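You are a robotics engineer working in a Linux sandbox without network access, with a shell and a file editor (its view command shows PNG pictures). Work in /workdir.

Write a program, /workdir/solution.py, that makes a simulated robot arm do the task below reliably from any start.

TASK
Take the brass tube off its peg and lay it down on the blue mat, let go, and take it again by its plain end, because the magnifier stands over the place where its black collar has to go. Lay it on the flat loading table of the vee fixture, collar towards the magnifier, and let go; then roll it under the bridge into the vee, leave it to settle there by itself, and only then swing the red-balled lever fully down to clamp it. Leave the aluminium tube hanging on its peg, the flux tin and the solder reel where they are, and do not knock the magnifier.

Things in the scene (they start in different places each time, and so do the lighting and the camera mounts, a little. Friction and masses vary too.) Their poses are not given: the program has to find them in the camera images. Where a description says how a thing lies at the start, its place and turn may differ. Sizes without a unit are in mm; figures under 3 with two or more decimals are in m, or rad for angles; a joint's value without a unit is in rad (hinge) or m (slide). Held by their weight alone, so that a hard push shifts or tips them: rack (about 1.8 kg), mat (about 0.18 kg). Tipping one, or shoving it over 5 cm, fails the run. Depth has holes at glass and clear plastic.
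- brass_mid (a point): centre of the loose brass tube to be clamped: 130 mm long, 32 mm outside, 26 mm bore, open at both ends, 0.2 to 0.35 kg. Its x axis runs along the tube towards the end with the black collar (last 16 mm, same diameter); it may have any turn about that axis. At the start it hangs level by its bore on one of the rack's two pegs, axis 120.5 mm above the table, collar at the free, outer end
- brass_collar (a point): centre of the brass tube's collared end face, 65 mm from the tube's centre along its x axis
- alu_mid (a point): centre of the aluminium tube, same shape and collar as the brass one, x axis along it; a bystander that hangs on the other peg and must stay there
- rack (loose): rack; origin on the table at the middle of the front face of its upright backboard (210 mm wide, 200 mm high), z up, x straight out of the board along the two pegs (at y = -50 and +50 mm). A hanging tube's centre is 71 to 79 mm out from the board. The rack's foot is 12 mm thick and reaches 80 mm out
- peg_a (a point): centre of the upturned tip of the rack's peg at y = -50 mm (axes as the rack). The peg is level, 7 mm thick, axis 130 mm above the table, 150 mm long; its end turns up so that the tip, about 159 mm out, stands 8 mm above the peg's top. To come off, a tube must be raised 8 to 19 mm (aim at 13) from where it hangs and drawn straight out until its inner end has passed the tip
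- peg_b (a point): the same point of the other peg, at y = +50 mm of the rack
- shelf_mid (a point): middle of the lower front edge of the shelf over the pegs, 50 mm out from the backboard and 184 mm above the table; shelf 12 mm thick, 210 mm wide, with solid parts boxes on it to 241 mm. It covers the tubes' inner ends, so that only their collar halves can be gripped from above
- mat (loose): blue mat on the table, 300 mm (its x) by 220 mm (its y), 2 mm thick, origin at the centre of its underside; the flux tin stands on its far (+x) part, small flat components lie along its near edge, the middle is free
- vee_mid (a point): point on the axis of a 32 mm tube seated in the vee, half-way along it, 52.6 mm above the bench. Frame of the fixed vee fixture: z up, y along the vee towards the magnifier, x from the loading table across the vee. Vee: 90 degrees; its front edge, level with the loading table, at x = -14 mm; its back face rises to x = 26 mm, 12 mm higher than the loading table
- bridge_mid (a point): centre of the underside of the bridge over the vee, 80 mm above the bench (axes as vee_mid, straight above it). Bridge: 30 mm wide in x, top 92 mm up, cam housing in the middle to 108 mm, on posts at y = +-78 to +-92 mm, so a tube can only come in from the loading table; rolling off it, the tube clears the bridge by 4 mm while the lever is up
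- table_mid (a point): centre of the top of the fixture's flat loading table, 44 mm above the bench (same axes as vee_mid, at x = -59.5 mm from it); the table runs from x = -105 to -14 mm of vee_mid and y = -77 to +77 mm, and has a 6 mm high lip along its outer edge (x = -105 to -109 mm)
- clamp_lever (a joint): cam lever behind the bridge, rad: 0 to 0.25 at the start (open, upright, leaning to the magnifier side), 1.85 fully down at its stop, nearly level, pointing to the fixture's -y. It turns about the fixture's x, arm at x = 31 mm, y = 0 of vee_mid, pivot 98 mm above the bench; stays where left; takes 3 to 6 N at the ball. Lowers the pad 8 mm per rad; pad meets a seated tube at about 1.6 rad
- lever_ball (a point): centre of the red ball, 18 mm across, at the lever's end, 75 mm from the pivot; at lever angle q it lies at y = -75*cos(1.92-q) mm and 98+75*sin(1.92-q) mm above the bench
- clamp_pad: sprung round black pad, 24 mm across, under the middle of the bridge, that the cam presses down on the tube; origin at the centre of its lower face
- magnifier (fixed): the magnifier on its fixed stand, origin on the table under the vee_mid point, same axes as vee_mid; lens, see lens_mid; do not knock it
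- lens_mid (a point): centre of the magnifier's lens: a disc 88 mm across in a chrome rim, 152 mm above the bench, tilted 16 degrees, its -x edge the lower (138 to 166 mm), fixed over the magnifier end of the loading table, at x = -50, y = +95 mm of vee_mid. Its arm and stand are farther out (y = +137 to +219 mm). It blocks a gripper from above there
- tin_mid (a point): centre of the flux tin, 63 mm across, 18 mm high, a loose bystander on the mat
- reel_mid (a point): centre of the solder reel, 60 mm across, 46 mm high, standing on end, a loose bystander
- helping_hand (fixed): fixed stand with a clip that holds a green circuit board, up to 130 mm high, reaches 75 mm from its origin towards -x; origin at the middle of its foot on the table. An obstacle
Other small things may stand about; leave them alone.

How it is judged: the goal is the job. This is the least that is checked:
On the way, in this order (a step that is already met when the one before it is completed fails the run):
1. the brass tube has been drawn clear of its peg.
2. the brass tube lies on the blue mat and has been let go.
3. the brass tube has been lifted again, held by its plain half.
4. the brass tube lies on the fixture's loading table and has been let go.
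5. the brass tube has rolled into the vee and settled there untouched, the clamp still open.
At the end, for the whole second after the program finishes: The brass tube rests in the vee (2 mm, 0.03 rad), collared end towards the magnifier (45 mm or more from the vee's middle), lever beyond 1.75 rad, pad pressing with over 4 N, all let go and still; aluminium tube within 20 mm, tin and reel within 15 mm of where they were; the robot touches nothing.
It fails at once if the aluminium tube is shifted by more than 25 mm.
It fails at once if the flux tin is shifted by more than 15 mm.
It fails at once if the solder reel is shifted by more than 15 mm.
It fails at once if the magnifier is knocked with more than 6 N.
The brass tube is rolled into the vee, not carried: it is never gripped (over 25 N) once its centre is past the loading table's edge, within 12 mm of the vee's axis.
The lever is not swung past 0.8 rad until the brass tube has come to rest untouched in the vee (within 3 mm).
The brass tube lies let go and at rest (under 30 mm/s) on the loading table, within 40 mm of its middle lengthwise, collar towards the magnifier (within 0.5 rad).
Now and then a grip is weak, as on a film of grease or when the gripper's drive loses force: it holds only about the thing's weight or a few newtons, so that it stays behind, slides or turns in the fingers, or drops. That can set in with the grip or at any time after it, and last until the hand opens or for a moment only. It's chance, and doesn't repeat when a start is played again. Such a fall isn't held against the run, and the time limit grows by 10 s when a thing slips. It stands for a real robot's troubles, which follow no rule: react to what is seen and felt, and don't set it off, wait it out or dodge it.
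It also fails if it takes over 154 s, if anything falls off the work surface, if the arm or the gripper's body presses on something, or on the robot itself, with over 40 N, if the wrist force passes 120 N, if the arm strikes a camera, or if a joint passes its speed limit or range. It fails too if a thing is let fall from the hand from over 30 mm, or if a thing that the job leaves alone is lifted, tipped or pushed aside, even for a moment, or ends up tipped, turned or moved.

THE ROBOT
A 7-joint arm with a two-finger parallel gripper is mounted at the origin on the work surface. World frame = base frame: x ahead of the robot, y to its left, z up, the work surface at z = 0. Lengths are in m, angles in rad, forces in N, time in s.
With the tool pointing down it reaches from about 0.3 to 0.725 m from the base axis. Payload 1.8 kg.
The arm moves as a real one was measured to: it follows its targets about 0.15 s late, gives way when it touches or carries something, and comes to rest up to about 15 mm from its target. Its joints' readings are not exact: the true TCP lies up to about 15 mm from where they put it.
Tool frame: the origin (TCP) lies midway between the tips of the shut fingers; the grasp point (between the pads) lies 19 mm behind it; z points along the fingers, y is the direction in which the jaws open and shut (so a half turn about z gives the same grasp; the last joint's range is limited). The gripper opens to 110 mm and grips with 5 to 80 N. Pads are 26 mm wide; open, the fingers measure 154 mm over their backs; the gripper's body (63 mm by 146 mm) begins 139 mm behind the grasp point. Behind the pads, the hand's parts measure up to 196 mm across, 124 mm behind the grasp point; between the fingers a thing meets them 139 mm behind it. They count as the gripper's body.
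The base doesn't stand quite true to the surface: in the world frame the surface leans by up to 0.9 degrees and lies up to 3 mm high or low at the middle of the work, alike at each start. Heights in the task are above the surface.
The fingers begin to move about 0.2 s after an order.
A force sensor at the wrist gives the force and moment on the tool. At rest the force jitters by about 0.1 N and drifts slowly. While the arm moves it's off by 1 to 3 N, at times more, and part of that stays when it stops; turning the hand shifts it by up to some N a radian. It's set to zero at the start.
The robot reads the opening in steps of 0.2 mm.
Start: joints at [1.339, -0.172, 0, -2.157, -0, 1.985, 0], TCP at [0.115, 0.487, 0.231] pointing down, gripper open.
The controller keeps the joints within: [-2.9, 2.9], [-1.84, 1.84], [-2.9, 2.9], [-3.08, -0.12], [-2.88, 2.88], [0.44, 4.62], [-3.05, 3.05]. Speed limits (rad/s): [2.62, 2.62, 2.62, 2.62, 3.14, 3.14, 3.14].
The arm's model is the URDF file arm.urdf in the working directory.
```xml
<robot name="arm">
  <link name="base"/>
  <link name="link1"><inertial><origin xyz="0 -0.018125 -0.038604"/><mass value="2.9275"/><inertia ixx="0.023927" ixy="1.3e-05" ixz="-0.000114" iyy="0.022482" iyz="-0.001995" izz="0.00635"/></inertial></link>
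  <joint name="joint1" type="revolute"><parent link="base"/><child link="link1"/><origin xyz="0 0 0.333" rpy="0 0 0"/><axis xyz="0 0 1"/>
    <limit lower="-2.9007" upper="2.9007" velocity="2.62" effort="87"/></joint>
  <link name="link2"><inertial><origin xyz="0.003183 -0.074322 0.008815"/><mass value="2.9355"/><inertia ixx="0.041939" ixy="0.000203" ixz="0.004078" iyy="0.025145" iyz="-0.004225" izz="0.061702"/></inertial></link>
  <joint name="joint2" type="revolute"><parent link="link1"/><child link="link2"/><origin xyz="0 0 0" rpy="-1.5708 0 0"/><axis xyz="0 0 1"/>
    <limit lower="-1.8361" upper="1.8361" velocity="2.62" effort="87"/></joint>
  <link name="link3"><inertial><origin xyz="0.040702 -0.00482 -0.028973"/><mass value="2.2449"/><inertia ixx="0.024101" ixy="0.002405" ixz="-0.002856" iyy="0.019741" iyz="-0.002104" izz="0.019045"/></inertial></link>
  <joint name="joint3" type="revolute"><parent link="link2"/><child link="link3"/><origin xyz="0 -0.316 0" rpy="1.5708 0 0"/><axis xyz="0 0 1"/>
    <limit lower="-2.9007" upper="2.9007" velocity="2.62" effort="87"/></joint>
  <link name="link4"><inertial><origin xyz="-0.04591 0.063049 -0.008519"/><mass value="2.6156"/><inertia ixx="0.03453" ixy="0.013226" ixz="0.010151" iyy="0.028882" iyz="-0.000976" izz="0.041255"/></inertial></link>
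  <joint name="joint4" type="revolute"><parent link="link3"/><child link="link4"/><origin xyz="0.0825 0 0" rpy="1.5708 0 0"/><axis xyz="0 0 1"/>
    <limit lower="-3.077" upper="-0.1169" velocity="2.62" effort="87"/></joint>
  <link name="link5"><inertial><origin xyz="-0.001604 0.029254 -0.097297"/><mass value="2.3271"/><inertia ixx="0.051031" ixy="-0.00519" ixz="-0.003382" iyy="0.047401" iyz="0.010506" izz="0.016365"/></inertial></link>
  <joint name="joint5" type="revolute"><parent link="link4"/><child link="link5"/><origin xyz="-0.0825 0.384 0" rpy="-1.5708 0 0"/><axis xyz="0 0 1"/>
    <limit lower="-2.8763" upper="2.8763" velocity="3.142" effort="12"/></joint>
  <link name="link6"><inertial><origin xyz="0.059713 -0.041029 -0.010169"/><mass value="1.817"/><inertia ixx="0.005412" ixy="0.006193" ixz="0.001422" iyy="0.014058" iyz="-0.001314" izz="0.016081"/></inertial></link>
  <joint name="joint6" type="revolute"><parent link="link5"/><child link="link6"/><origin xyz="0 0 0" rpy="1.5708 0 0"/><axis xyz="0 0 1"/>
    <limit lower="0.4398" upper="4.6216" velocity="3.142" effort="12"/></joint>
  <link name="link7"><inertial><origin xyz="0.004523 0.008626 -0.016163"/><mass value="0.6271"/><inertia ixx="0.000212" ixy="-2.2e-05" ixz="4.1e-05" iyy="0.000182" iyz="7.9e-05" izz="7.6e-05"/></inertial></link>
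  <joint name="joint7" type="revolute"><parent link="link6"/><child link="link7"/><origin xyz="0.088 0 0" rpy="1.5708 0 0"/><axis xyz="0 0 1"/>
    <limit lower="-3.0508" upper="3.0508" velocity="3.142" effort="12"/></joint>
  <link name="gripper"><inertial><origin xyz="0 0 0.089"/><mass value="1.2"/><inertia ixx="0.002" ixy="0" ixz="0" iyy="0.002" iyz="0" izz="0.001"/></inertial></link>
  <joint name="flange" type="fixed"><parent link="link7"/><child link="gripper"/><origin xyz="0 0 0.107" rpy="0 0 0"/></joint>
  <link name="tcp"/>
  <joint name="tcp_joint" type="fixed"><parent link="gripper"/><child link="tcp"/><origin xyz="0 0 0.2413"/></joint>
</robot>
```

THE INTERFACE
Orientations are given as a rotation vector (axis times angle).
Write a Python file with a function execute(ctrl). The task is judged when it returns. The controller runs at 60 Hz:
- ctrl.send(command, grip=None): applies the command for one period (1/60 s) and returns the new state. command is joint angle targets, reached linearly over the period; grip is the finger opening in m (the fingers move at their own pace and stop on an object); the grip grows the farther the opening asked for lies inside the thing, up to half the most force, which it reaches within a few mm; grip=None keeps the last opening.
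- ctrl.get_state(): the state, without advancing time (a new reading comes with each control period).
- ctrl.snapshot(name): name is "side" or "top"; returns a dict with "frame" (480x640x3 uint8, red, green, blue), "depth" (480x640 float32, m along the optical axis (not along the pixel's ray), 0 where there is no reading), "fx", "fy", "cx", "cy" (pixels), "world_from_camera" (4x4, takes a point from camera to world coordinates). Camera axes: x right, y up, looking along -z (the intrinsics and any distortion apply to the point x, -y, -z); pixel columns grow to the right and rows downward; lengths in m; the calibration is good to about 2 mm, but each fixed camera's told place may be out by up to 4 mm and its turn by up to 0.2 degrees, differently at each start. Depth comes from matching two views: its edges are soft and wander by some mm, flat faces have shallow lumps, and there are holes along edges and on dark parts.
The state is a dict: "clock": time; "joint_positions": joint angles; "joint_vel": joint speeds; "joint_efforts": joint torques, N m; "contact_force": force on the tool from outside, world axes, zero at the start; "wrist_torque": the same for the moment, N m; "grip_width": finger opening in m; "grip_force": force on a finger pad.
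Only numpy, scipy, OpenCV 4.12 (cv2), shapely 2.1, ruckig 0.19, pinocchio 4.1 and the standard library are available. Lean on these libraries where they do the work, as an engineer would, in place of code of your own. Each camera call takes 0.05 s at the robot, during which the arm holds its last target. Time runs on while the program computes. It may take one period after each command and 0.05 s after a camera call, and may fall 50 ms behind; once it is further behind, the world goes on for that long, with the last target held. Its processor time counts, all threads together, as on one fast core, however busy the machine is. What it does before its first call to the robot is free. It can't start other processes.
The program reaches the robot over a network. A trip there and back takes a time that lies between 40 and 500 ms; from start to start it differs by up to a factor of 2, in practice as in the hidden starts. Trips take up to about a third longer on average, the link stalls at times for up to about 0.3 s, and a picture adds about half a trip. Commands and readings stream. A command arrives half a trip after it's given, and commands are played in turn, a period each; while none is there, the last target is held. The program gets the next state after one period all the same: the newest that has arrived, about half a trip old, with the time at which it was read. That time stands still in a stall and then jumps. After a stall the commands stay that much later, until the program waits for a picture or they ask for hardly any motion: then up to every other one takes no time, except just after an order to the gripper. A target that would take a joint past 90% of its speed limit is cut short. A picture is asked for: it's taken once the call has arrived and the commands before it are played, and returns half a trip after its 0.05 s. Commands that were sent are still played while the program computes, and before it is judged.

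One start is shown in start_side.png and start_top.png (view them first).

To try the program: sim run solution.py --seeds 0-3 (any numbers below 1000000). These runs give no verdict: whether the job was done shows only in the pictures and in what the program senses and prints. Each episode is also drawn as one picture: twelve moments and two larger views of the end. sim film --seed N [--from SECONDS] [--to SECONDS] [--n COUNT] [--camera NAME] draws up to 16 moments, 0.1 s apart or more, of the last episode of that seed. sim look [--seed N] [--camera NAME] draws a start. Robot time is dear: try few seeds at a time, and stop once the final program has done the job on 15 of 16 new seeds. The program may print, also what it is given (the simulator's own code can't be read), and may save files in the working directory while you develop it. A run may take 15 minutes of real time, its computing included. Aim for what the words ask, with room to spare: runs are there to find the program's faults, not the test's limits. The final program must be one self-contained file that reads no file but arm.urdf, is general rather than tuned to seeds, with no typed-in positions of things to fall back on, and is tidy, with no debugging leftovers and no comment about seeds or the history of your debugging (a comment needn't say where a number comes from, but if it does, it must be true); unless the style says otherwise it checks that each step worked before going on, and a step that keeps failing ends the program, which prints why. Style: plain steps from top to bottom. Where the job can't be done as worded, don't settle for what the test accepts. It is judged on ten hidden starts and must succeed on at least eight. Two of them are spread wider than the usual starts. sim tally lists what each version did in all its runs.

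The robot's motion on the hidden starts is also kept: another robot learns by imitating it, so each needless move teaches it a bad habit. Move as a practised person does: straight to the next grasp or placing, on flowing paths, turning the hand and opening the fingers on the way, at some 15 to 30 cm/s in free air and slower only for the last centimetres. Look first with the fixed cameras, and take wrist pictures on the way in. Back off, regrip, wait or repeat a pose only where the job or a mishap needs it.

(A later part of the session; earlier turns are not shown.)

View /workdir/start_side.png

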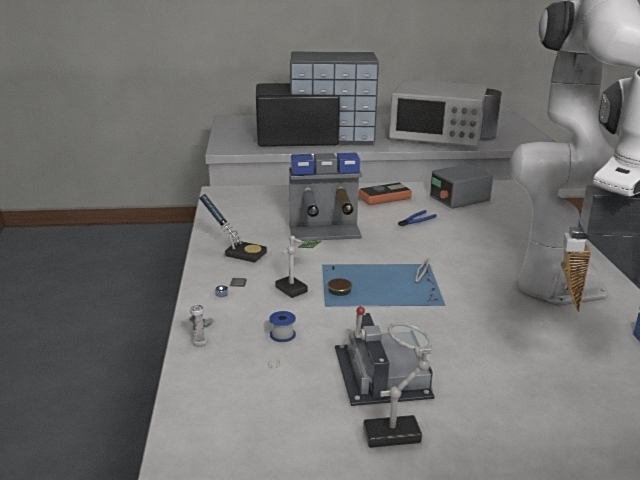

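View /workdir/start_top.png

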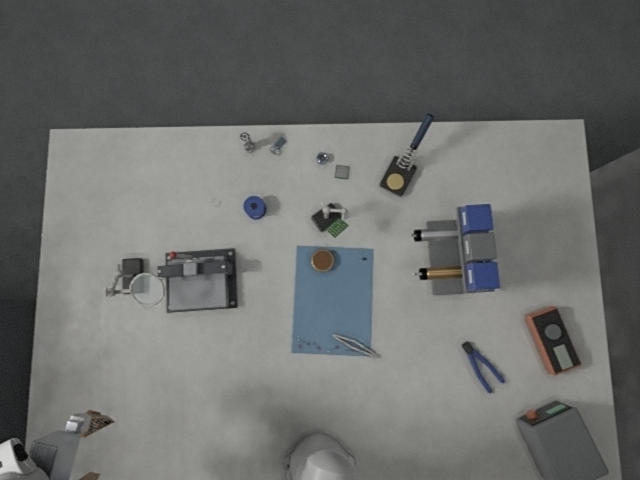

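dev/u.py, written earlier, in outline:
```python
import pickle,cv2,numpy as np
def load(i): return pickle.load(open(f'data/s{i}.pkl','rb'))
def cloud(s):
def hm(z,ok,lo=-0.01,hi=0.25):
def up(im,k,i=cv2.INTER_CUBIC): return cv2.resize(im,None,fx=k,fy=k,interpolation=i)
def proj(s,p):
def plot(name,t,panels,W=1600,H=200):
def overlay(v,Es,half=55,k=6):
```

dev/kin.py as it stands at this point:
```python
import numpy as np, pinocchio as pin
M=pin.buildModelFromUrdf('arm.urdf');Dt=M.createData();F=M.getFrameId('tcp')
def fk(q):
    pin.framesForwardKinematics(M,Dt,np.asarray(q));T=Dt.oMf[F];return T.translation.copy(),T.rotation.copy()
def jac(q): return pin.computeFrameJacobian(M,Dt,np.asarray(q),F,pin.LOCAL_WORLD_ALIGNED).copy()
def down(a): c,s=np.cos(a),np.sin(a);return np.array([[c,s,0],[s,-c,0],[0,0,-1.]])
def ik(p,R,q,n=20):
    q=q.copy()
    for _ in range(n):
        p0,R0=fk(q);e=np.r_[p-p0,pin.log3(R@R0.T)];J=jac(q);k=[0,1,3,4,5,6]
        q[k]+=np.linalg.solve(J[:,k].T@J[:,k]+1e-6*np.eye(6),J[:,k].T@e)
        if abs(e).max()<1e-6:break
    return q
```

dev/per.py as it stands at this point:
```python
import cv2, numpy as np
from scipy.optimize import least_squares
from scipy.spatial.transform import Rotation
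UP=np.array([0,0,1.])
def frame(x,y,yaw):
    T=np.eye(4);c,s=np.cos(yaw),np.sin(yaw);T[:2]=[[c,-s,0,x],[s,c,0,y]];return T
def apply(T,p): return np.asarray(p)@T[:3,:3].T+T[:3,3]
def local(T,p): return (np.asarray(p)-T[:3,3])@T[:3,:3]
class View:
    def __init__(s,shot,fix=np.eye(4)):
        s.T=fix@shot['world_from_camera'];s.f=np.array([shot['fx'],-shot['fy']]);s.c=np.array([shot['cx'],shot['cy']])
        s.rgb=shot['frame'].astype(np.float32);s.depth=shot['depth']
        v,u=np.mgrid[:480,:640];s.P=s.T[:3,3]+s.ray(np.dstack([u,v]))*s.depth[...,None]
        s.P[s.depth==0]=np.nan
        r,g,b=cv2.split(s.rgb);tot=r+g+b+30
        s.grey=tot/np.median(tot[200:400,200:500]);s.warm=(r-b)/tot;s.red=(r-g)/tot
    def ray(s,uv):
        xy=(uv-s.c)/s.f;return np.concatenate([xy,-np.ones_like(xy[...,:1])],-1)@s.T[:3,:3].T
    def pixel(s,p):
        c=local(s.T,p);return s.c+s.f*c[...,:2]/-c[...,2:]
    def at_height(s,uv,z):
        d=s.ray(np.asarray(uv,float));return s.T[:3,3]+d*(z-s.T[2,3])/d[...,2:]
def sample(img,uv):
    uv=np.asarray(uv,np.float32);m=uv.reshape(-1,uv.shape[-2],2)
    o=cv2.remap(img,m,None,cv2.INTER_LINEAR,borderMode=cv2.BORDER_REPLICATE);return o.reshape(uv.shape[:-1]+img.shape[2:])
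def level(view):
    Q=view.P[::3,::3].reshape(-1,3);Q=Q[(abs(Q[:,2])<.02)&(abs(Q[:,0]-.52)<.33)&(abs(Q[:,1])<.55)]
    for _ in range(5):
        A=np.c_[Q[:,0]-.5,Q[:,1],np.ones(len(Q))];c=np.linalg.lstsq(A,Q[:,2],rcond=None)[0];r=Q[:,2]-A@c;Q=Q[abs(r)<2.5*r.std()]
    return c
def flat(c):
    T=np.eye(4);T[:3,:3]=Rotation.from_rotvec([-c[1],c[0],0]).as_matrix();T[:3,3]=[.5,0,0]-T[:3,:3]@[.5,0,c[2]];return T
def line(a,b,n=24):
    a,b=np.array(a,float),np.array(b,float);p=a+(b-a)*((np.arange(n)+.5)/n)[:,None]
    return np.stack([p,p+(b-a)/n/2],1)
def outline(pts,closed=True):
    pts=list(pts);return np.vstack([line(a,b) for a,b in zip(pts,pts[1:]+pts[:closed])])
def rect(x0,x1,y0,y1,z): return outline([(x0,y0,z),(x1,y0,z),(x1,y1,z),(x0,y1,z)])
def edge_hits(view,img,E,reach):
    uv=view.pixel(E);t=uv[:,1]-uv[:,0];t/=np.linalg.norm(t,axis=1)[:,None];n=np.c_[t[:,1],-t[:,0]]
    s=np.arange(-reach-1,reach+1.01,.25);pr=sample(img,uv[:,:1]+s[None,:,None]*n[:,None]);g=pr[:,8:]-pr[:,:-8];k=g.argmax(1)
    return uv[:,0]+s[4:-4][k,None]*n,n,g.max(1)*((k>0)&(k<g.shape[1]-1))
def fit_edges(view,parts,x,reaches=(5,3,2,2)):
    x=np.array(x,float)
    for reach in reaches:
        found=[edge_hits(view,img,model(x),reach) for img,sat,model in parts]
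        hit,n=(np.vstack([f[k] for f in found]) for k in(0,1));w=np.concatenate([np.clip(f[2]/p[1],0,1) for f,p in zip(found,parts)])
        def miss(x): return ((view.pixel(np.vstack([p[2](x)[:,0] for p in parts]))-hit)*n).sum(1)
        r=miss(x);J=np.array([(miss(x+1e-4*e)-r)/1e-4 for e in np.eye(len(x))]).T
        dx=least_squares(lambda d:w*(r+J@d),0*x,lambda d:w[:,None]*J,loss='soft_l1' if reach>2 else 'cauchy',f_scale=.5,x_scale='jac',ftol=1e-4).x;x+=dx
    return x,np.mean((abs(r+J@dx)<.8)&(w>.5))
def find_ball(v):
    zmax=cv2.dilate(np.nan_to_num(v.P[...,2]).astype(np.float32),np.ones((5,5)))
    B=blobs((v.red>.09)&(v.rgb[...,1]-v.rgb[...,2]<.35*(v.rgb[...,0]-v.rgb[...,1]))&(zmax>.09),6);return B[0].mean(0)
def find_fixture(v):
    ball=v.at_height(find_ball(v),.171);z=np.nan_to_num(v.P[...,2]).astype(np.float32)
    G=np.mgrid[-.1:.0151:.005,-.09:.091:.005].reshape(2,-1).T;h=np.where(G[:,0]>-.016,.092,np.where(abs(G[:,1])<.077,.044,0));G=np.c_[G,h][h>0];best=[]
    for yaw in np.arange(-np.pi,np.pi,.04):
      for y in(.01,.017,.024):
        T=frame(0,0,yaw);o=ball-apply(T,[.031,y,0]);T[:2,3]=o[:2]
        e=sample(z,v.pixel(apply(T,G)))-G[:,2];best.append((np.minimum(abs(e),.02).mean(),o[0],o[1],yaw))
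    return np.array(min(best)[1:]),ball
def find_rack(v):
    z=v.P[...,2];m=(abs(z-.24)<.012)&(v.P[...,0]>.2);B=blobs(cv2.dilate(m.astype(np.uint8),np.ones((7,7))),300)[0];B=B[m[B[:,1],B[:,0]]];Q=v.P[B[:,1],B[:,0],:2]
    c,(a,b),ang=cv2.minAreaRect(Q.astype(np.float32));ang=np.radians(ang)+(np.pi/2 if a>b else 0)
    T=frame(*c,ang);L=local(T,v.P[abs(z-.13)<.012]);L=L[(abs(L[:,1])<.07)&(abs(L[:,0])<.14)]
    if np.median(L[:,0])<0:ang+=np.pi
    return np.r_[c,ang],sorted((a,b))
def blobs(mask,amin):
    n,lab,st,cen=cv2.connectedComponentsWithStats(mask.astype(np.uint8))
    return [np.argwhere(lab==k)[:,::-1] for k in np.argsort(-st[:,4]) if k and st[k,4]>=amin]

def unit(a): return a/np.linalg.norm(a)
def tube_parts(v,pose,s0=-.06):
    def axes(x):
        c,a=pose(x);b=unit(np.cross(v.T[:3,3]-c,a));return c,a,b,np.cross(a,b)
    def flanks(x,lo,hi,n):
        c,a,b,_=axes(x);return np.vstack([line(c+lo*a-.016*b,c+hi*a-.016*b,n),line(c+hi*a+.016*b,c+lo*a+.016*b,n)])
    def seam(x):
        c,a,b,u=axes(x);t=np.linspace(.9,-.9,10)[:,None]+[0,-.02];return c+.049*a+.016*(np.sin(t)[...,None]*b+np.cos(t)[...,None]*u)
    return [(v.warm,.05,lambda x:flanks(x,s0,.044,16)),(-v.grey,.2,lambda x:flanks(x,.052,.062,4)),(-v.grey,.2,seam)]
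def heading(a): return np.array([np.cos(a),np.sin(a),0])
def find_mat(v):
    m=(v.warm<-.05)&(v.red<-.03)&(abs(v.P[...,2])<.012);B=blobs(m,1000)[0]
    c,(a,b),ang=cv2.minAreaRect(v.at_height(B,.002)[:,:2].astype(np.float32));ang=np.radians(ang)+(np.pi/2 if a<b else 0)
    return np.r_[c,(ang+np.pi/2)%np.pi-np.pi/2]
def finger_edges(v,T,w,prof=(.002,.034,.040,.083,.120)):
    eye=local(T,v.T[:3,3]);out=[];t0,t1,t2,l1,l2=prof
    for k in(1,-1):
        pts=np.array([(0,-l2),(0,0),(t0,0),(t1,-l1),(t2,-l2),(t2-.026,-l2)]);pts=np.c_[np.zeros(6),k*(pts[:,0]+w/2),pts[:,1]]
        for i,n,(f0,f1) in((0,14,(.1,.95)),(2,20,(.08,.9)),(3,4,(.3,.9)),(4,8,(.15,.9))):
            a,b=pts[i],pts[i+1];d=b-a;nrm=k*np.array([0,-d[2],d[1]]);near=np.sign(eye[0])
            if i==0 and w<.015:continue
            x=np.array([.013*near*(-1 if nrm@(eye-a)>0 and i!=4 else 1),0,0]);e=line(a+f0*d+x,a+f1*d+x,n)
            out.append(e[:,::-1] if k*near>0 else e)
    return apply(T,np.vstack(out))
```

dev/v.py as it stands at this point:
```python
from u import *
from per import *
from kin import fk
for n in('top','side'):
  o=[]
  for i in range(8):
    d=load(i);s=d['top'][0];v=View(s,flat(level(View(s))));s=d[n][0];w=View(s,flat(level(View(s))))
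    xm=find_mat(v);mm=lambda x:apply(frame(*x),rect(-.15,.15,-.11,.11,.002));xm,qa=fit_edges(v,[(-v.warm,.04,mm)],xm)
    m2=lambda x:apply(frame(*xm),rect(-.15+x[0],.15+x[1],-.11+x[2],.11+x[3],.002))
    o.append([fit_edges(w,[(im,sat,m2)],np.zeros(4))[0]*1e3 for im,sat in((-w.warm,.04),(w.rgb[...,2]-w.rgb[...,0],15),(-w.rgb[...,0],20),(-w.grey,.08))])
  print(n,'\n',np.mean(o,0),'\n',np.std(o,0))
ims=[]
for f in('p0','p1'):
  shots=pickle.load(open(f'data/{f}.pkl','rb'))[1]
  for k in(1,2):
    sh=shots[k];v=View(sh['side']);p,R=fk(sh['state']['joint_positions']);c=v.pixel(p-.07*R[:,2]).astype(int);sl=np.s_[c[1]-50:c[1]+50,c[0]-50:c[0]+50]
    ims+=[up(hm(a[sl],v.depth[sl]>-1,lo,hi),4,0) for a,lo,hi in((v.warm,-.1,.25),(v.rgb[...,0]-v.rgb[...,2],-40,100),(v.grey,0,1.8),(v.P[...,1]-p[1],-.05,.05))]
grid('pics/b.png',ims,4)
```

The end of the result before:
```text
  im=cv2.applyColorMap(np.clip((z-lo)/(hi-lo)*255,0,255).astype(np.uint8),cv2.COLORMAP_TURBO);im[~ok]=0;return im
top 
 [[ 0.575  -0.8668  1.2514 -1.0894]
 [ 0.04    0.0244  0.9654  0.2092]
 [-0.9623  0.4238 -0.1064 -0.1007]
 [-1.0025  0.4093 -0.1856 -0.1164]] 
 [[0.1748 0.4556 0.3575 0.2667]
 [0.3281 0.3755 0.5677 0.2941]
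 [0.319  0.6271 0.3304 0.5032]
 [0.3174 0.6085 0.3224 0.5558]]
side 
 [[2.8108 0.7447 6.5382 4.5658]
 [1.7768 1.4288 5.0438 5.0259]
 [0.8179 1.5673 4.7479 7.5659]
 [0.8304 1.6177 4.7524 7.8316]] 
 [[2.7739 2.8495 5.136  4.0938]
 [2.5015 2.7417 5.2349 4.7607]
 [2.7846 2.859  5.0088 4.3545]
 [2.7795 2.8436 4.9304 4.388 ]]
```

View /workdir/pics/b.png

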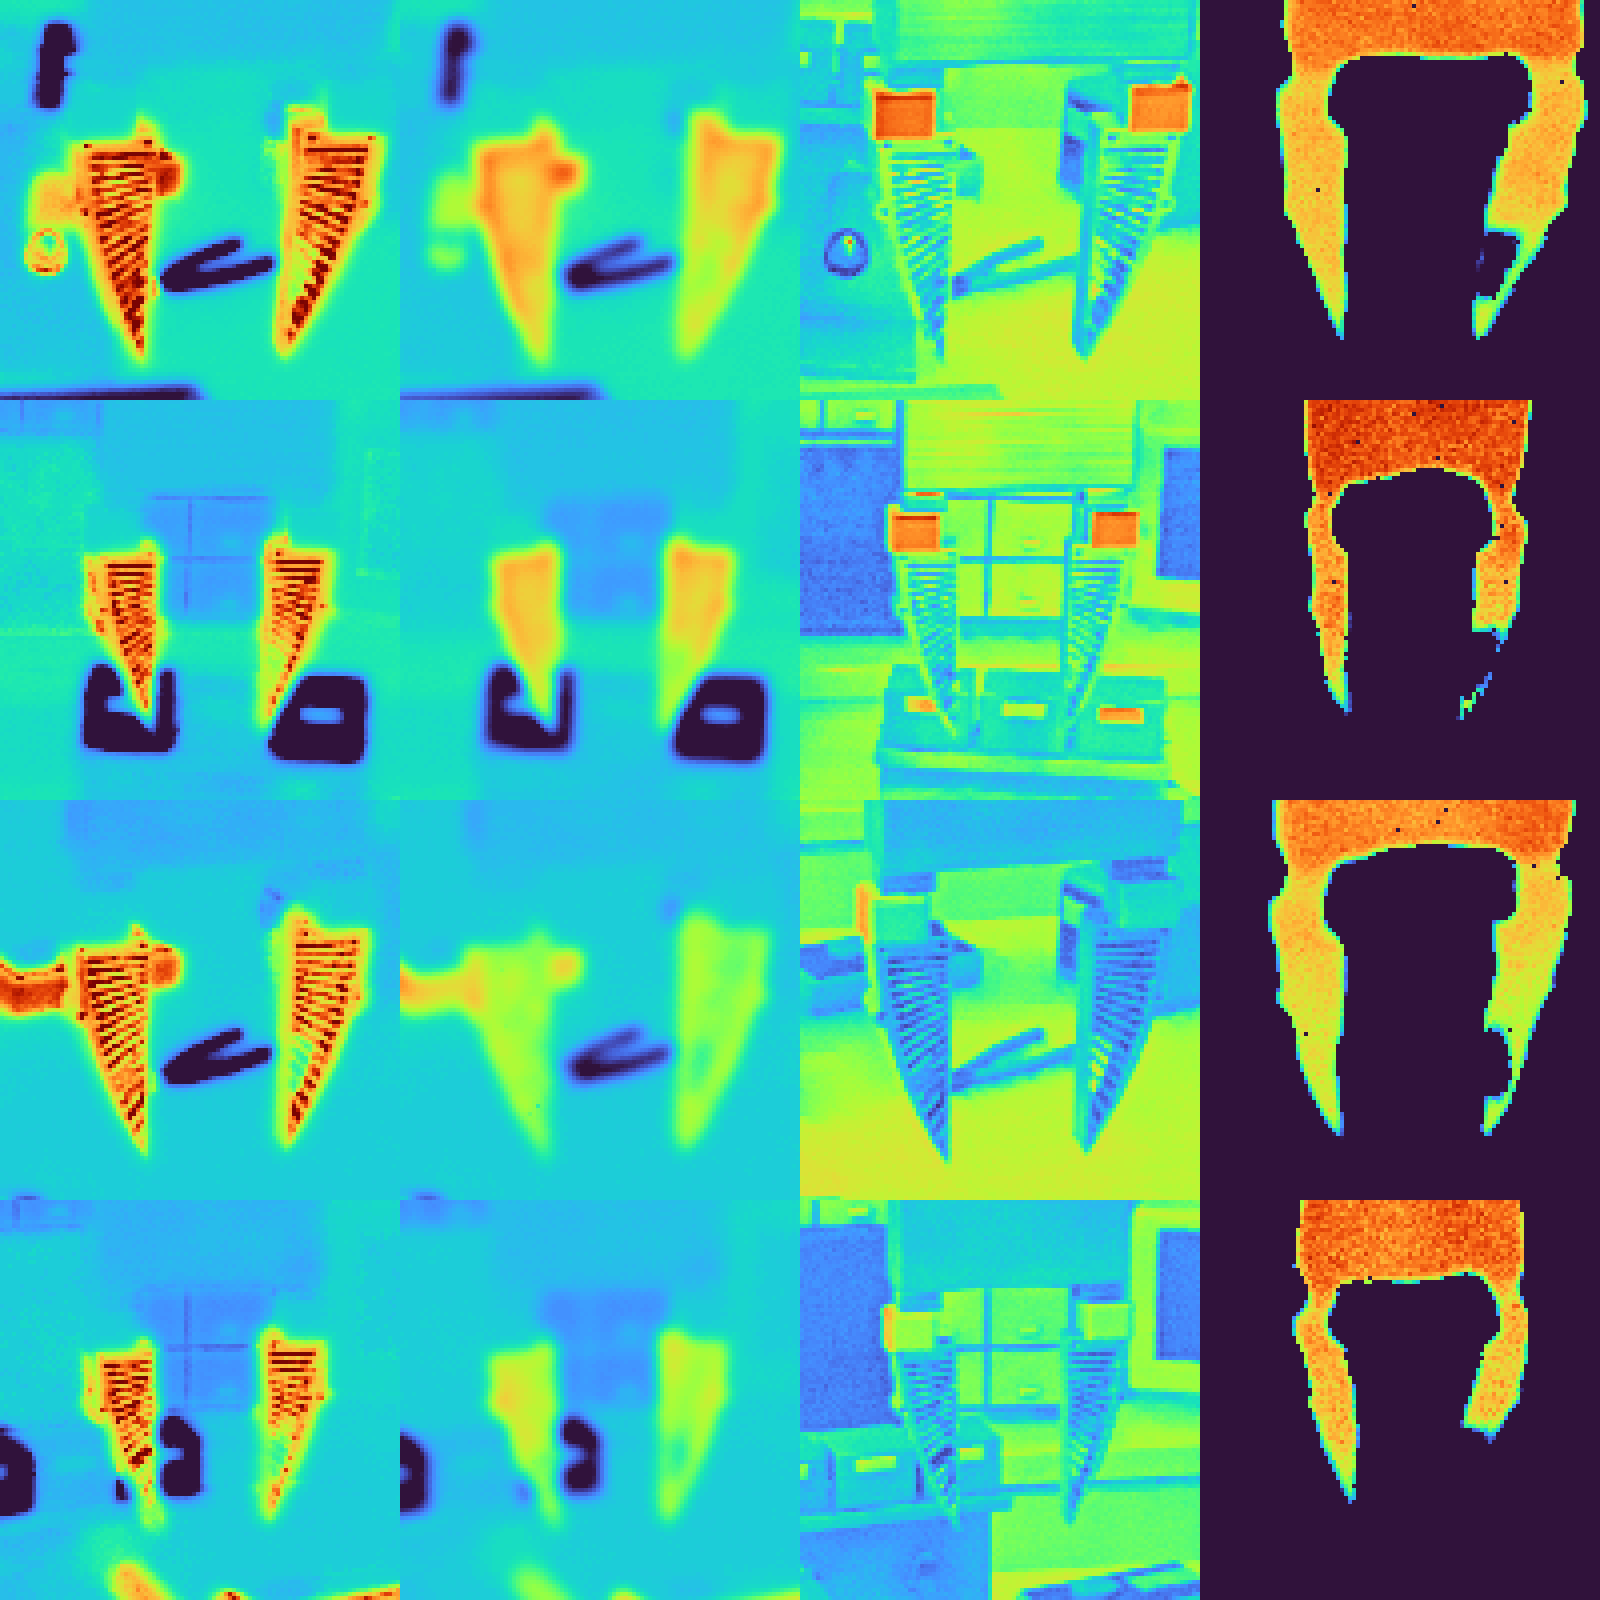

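```bash
cd /workdir; python - <<'E'
s=open('dev/per.py').read()
s=s.replace("s.red=(r-g)/tot","s.red=(r-g)/tot;k=np.median(tot[200:400,200:500]);s.rb=3*(r-b)/k;s.rg=3*(r-g)/k;s.rb-=np.median(s.rb[200:400,200:500]);s.orange=np.maximum(s.rb,0)")
s=s.replace("(v.warm,.05,lambda x:flanks","(v.orange,.06,lambda x:flanks")
s+='''
def disc(v,c,r,nrm=None):
    n=unit(v.T[:3,3]-c) if nrm is None else nrm;a=unit(np.cross([1,0,.1],n));b=np.cross(n,a);t=np.linspace(0,2*np.pi,20,endpoint=False)[:,None]+[0,.02]
    return c+r*(np.cos(t)[...,None]*a+np.sin(t)[...,None]*b)
def mount_edges(v,T,w,l=.12):
    near=np.sign(local(T,v.T[:3,3])[0]);return apply(T,np.vstack([line((.015*near,near*(y-.010),-l),(.015*near,near*(y+.010),-l),10) for y in(w/2+.027,-w/2-.027)]))
'''
open('dev/per.py','w').write(s)
E
cat > dev/v.py <<'E'
from u import *
from per import *
from kin import fk
ims=[]
for i in range(8):
    d=load(i);s=d['top'][0];v=View(s,flat(level(View(s))));s=d['side'][0];F=flat(level(View(s)));w=View(s,F)
    x,ab=find_rack(v);T=frame(*x)
    sc=[sample(v.warm,v.pixel(apply(T,line((.06,y,.13),(.11,y,.13))[:,0]))).mean() for y in(-.05,.05)];y=(-.05,.05)[np.argmax(sc)]
    c=apply(T,[.06,y,0]);pose=lambda x:(np.r_[x[:2],.1205],heading(x[2]));parts=tube_parts(v,pose,-.025)
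    x2,q=fit_edges(v,parts,np.r_[c[:2],x[2]])
    x3,q3=fit_edges(v,[(-v.rb,.1,lambda p:apply(frame(x[0],x[1],p[0]),np.vstack([line((p[1],.095,.241),(p[1],.045,.241)),line((p[1],-.045,.241),(p[1],-.095,.241))])))],[x[2],-.032])
    print(i,'tube',local(T,np.r_[x2[:2],0])[:2],round(x2[2],4),round(q,2),'box',x3,q3)
    ims.append(overlay(v,[p[2](x2) for p in parts],35,7))
    xm=find_mat(v);mm=lambda x:apply(frame(*x),rect(-.15,.15,-.11,.11,.002));xm,qa=fit_edges(v,[(-v.rb,.1,mm)],xm)
    xf,ball=find_fixture(v);ff=lambda x:apply(frame(*x),rect(-.11,.06,-.1,.1,.008));xf,_=fit_edges(v,[(-v.grey,.2,ff)],xf)
    bb,qb=fit_edges(v,[(v.rg,.1,lambda p:disc(v,np.r_[p,.171],.009))],ball[:2],(2,2));L=local(frame(*xf),np.r_[bb,.171]);zb=.098+np.sqrt(.075**2-L[1]**2);ball=v.at_height(v.pixel(np.r_[bb,.171]),zb)
    fe=apply(frame(*xf),np.vstack([line((.06,-.1,.008),(.06,.1,.008)),line((.06,.1,0),(-.11,.1,0))]))
    def S(x): T=frame(x[0],x[1],x[2]);T[:2,3]+=[.5,0]-T[:2,:2]@[.5,0];return T
    xs,qs=fit_edges(w,[(-w.rb,.1,lambda x:apply(S(x),mm(xm))),(-w.grey,.2,lambda x:apply(S(x),fe))],np.zeros(3));w=View(s,np.linalg.inv(S(xs))@F)
    eb,qb=fit_edges(w,[(w.rg,.1,lambda p:disc(w,ball+[p[0],0,p[1]],.009))],[0,0],(3,2,2))
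    c,a=pose(x2);ec,qc=fit_edges(w,[(-w.grey,.1,lambda p:disc(w,c+.065*a+[p[0],0,p[1]],.016,a))],[0,0],(3,2,2))
    Lr=local(T,w.P);m=(abs(Lr[...,1])<.09)&(abs(Lr[...,2]-.05)<.02)&(abs(Lr[...,0])<.04)
    print('    reg',xs*1e3,round(qs,2),'ball',local(frame(*xf),ball)*1e3,eb*1e3,qb,'collar',ec*1e3,qc,'board',1e3*np.median(Lr[m][:,0]))
    ims.append(overlay(w,[disc(w,c+.065*a,.016,a)],35,7))
grid('pics/a.png',ims,4)
ims=[]
for f in('p0','p1','p2','i'):
  shots=pickle.load(open(f'data/{f}.pkl','rb'))[1]
  for k,sh in enumerate(shots):
    if k in(0,3):continue
    v=View(sh['side']);p,R=fk(sh['state']['joint_positions']);wd=sh['state']['grip_width']
    def TT(x):
        T=np.eye(4);T[:3,:3]=Rotation.from_rotvec([0,x[2],0]).as_matrix()@R;T[:3,3]=p+[x[0],0,x[1]];return T
    x,q=fit_edges(v,[(v.orange,.06,lambda x:finger_edges(v,TT(x),wd))],[-.005,-.01,0])
    x2,q2=fit_edges(v,[(v.orange,.06,lambda x:finger_edges(v,TT(x),wd,(x[3],x[4],x[5],.083,.12)))],np.r_[x,.002,.034,.04],(2,2))
    x3,q3=fit_edges(v,[(v.grey,.1,lambda y:mount_edges(v,TT(x),wd,y[0]))],[.12],(3,2))
    print(f,k,x*1e3,round(q,2),x2*1e3,round(q2,2),x3,q3)
    if f in('p0','p1'):ims.append(overlay(v,[finger_edges(v,TT(x),wd),mount_edges(v,TT(x),wd,x3[0])],50,5))
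grid('pics/b.png',ims,4)
E
python dev/v.py
```

View /workdir/pics/b.png

```text
0 tube [0.0625 0.0491] 1.3806 0.8 box [ 1.3753 -0.0292] 1.0
    reg [-3.4335  3.5234 -2.1383] 0.83 ball [ 31.7836  11.5368 172.0515] [-4.1656  1.0474] 0.45 collar [-0.1043  1.0798] 0.85 board -9.035113891141497
1 tube [0.0632 0.0525] 1.7477 0.9 box [ 1.7522 -0.0266] 1.0
    reg [  3.771   -6.4585 -12.4987] 0.64 ball [ 33.2307  17.5929 170.9099] [-2.5125  1.5758] 0.65 collar [3.1663 2.8773] 0.7 board -8.804905667792948
2 tube [0.0596 0.049 ] 1.3964 0.8 box [ 1.4108 -0.0298] 1.0
    reg [4.4191 5.1175 2.9822] 0.76 ball [ 33.6202  17.7553 170.8725] [-1.4349  1.147 ] 0.65 collar [-1.8525  1.4631] 1.0 board -19.36057205137973
3 tube [0.0625 0.0532] 1.5865 0.58 box [ 1.6039 -0.0288] 1.0
    reg [-0.2161  4.9325 -6.0178] 0.94 ball [ 30.2249  15.1838 171.4249] [0.2379 3.3924] 0.5 collar [2.4745 1.717 ] 0.8 board -15.013865272903411
4 tube [0.0632 0.0522] 1.3826 0.64 box [ 1.4036 -0.0296] 1.0
    reg [ 4.5285 -0.2036  0.4907] 0.94 ball [ 32.8263  16.5177 171.1471] [-2.2706  1.7435] 0.55 collar [1.5907 2.2767] 0.75 board -13.56997629566922
5 tube [ 0.0582 -0.0519] 1.4969 0.68 box [ 1.4796 -0.0278] 1.0
    reg [ 2.0994 -3.6277  1.2332] 0.95 ball [ 31.8673  22.0155 169.7869] [0.3413 4.6326] 0.5 collar [0.35   2.5262] 0.9 board -18.33535342368293
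6 tube [ 0.0656 -0.053 ] 1.5783 0.62 box [ 1.52   -0.0299] 1.0
    reg [ 1.8932  6.6072 -8.8593] 0.81 ball [ 31.6879  23.0111 169.497 ] [-2.2342  2.2618] 0.55 collar [-0.0855 -0.0223] 0.85 board -11.917265445837103
7 tube [0.0639 0.0469] 1.4751 0.6 box [ 1.4626 -0.0298] 1.0
    reg [3.755  5.16   2.5452] 0.86 ball [ 29.9275  28.4564 167.7398] [2.377  1.1166] 0.6 collar [0.6834 1.6354] 0.8 board -13.405040730229883
p0 1 [-11.6949 -11.0825  32.9409] 0.6 [-10.4287 -10.936   34.8456   5.4278  36.9758  37.3547] 0.74 [0.1168] 0.2
p0 2 [ -5.3975 -13.0684  18.4507] 0.61 [ -5.7313 -12.7951  18.1495   0.0516  40.6268  37.4667] 0.8 [0.1147] 0.15
/workdir/dev/per.py:40: RuntimeWarning: invalid value encountered in divide
  uv=view.pixel(E);t=uv[:,1]-uv[:,0];t/=np.linalg.norm(t,axis=1)[:,None];n=np.c_[t[:,1],-t[:,0]]
Traceback (most recent call last):
  File "/workdir/dev/v.py", line 35, in <module>
    x2,q2=fit_edges(v,[(v.orange,.06,lambda x:finger_edges(v,TT(x),wd,(x[3],x[4],x[5],.083,.12)))],np.r_[x,.002,.034,.04],(2,2))
          ~~~~~~~~~^^^^^^^^^^^^^^^^^^^^^^^^^^^^^^^^^^^^^^^^^^^^^^^^^^^^^^^^^^^^^^^^^^^^^^^^^^^^^^^^^^^^^^^^^^^^^^^^^^^^^^^^^^^^^
  File "/workdir/dev/per.py", line 50, in fit_edges
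    dx=least_squares(lambda d:w*(r+J@d),0*x,lambda d:w[:,None]*J,loss='soft_l1' if reach>2 else 'cauchy',f_scale=.5,x_scale='jac',ftol=1e-4).x;x+=dx
       ~~~~~~~~~~~~~^^^^^^^^^^^^^^^^^^^^^^^^^^^^^^^^^^^^^^^^^^^^^^^^^^^^^^^^^^^^^^^^^^^^^^^^^^^^^^^^^^^^^^^^^^^^^^^^^^^^^^^^^^^^^^^^^^^^^^^^
ValueError: Residuals are not finite in the initial point.
```

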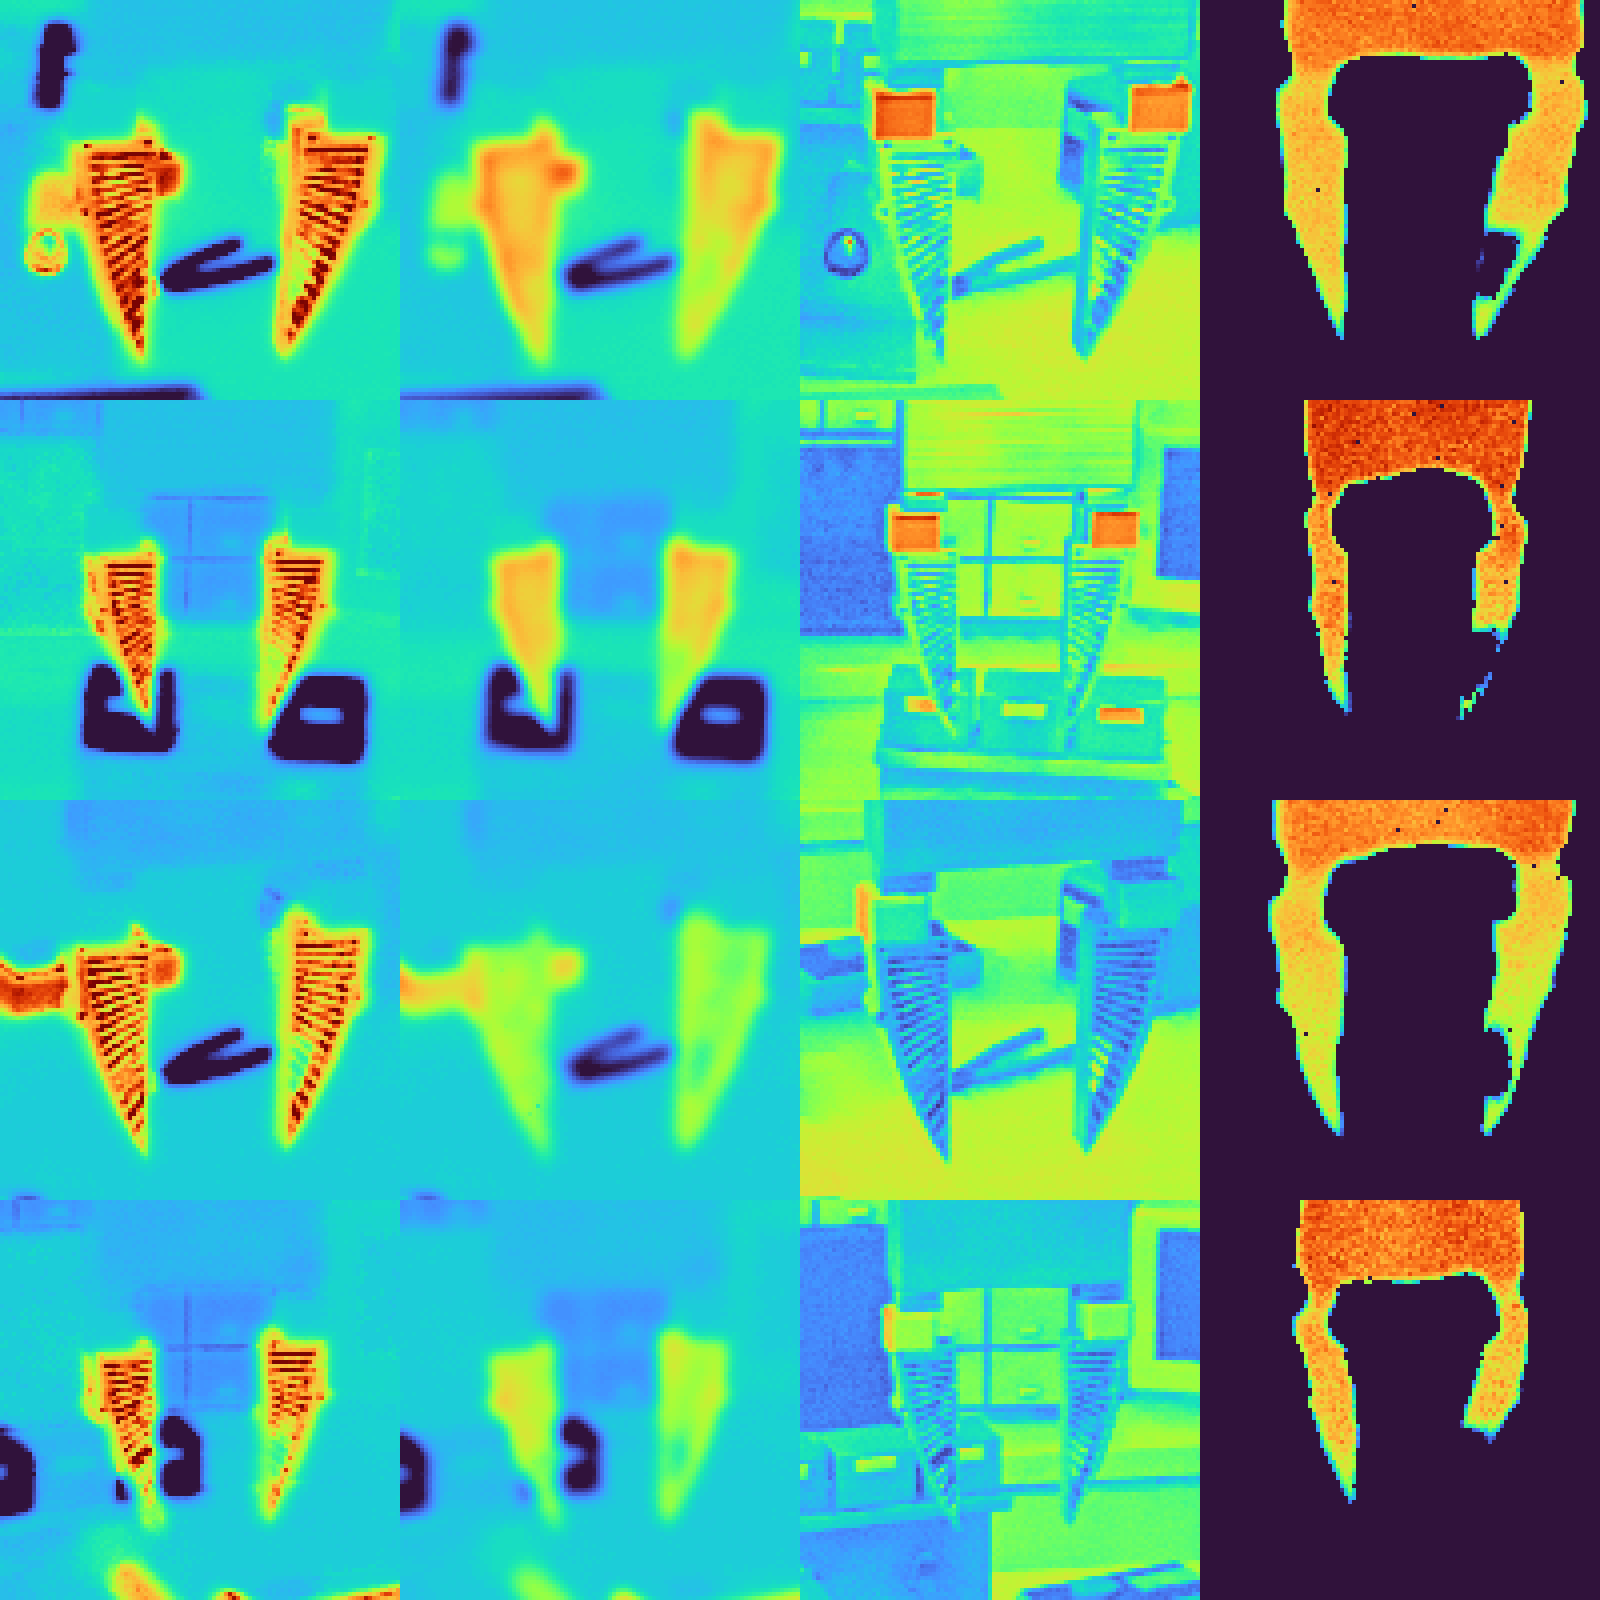

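```bash
cd /workdir; python - <<'E'
s=open('dev/per.py').read()
a=s.index('def edge_hits');b=s.index('def find_ball')
s=s[:a]+'''def edge_hits(view,img,E,reach):
    uv=view.pixel(E);t=uv[:,1]-uv[:,0];t/=np.linalg.norm(t,axis=1)[:,None];n=np.c_[t[:,1],-t[:,0]]
    s=np.arange(-reach-2,reach+2.01,.25);pr=sample(img,uv[:,:1]+s[None,:,None]*n[:,None]);g=pr[:,8:]-pr[:,:-8];s=s[4:-4]
    k=np.where(abs(s)<=reach,g,-9).argmax(1);peak=g[np.arange(len(g)),k]
    w=np.maximum(g-.6*peak[:,None],0)*(abs(s-s[k,None])<=2)+1e-9
    return uv[:,0]+((w@s)/w.sum(1))[:,None]*n,n,peak*(abs(s[k])<reach)
def fit_edges(view,parts,x,reaches=(5,3,2,2)):
    x=np.array(x,float)
    for reach in reaches:
        found=[edge_hits(view,img,model(x),reach) for img,sat,model in parts]
        hit,n=(np.vstack([f[k] for f in found]) for k in(0,1));w=np.concatenate([np.clip(f[2]/p[1],0,1) for f,p in zip(found,parts)])
        def miss(x): return ((view.pixel(np.vstack([p[2](x)[:,0] for p in parts]))-hit)*n).sum(1)
        r=miss(x);J=np.array([(miss(x+1e-4*e)-r)/1e-4 for e in np.eye(len(x))]).T;dx=0*x
        for sc in np.geomspace(reach,.6,8):
            W=w**2/(1+((r+J@dx)/sc)**2);dx=-np.linalg.solve(J.T@(W[:,None]*J)+200*np.eye(len(x)),J.T@(W*r))
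        x+=dx
    return x,np.mean((abs(r+J@dx)<1)&(w>.5))
'''+s[b:]
s=s.replace("line((.015*near,near*(y-.010),-l),(.015*near,near*(y+.010),-l),10)","line((.015*near,near*(y+.010),-l),(.015*near,near*(y-.010),-l),10)")
open('dev/per.py','w').write(s)
E
rm pics/b.png; python dev/v.py
```

View /workdir/pics/b.png

```text
0 tube [0.0622 0.0497] 1.3681 0.94 box [ 1.376  -0.0293] 1.0
    reg [-3.4284  4.0696 -1.4752] 0.94 ball [ 31.6094  12.1695 171.9527] [-1.6851  1.7973] 0.7 collar [-0.4689  1.1166] 0.85 board -9.598546796046614
1 tube [0.0627 0.052 ] 1.7601 0.96 box [ 1.751  -0.0266] 1.0
    reg [  3.4982  -5.5039 -11.3351] 0.81 ball [ 33.2113  16.7725 171.0979] [-3.0945  1.2002] 1.0 collar [3.0081 2.011 ] 0.95 board -9.759894249684919
2 tube [0.0598 0.0488] 1.4001 1.0 box [ 1.4104 -0.0297] 1.0
    reg [4.3981 5.2272 3.0739] 0.78 ball [ 32.5087  17.3864 170.9584] [-0.7306  1.8259] 1.0 collar [-1.567   1.4932] 0.9 board -19.46786969000668
3 tube [0.0632 0.0507] 1.6089 0.52 box [ 1.6055 -0.0286] 1.0
    reg [-0.1407  5.2308 -5.4819] 0.94 ball [ 31.749   15.1218 171.4372] [-2.0764  2.8566] 1.0 collar [1.3562 2.302 ] 0.9 board -15.334019940903223
4 tube [0.0632 0.0511] 1.3956 0.8 box [ 1.4013 -0.0297] 1.0
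    reg [ 4.5738 -0.0324  0.9391] 0.95 ball [ 32.0086  16.8533 171.0759] [-1.4241  2.832 ] 1.0 collar [1.3336 2.2768] 0.85 board -13.754919540389015
5 tube [ 0.0586 -0.0507] 1.4845 0.74 box [ 1.4849 -0.0278] 1.0
    reg [ 2.1753 -3.9124  1.1855] 0.97 ball [ 32.0475  21.7314 169.8663] [-1.0863  2.4666] 1.0 collar [0.7716 3.0422] 1.0 board -18.056182941178363
6 tube [ 0.0652 -0.0457] 1.4538 0.6 box [ 1.5218 -0.0301] 1.0
    reg [ 1.7963  6.3046 -9.8577] 0.87 ball [ 30.7662  23.5786 169.328 ] [-2.1848  2.9657] 1.0 collar [-0.6514 -0.4133] 0.8 board -11.556422099440237
7 tube [0.0637 0.0482] 1.4556 0.82 box [ 1.4634 -0.0297] 1.0
    reg [3.9394 5.3682 2.6238] 0.89 ball [ 29.9491  27.9161 167.9309] [1.4068 2.4968] 0.95 collar [0.1029 2.0878] 0.9 board -13.63814359172846
p0 1 [-11.5536 -11.1639  30.4458] 0.72 [-10.2732 -10.7912  30.4936   4.651   37.8027  36.6335] 0.84 [0.1217] 1.0
p0 2 [ -5.6524 -13.0179  22.0757] 0.65 [ -6.0169 -12.306   19.4985   0.4085  41.0341  37.2883] 0.89 [0.1216] 1.0
p0 4 [ -5.3768 -11.9468  25.5859] 0.56 [ -8.3114 -11.737   49.2881   4.8156  35.0476  31.7884] 0.59 [0.1212] 1.0
p0 5 [-12.769   -9.5947  34.5885] 0.61 [-11.3773  -8.3714  20.5666   5.4031  37.4108  34.8921] 0.86 [0.1226] 1.0
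p1 1 [ -9.2374 -10.4677  31.0739] 0.63 [-8.6639 -9.8396 34.9515  4.5978 38.2007 39.2744] 0.96 [0.1216] 1.0
p1 2 [ -3.8015 -10.7053  22.8612] 0.65 [ -5.3132 -10.3604  22.252    6.4359  38.3209  40.2274] 0.89 [0.1221] 1.0
p1 4 [ -9.4815 -10.5942  27.9065] 0.45 [-9.1758 -9.9554 30.585   5.8643 38.4032 39.1587] 0.92 [0.1222] 1.0
p1 5 [-9.1264 -9.2455 21.1012] 0.72 [-9.9388 -7.2125 28.9946  5.2759 37.0428 39.1463] 0.87 [0.1233] 0.65
p2 1 [ -4.0948 -14.2421  25.8065] 0.68 [ -2.68   -13.8473  22.8018   5.8055  38.2667  36.7086] 0.91 [0.1215] 1.0
p2 2 [  0.2754 -15.1819  20.9793] 0.64 [  1.215  -14.5912  16.5121   7.0931  38.0397  40.0445] 0.9 [0.1213] 0.75
p2 4 [ -6.113  -14.2137  35.363 ] 0.56 [ -0.8818 -14.1184   8.3401   6.9737  39.0237  37.8531] 0.95 [0.1214] 1.0
p2 5 [ -3.7574 -13.1818  25.3366] 0.64 [ -2.5829 -11.9716  15.6399   5.6302  37.7966  36.3708] 0.95 [0.1217] 0.8
i 1 [-11.5172  -7.1753  25.3692] 0.7 [-10.3238  -6.8359  24.6009   5.4039  37.8475  37.7277] 0.82 [0.1218] 1.0
i 2 [-2.7362 -6.2072 20.7802] 0.54 [-3.8963 -5.8545 22.737   9.1233 40.1587 38.5809] 0.99 [0.1209] 1.0
```

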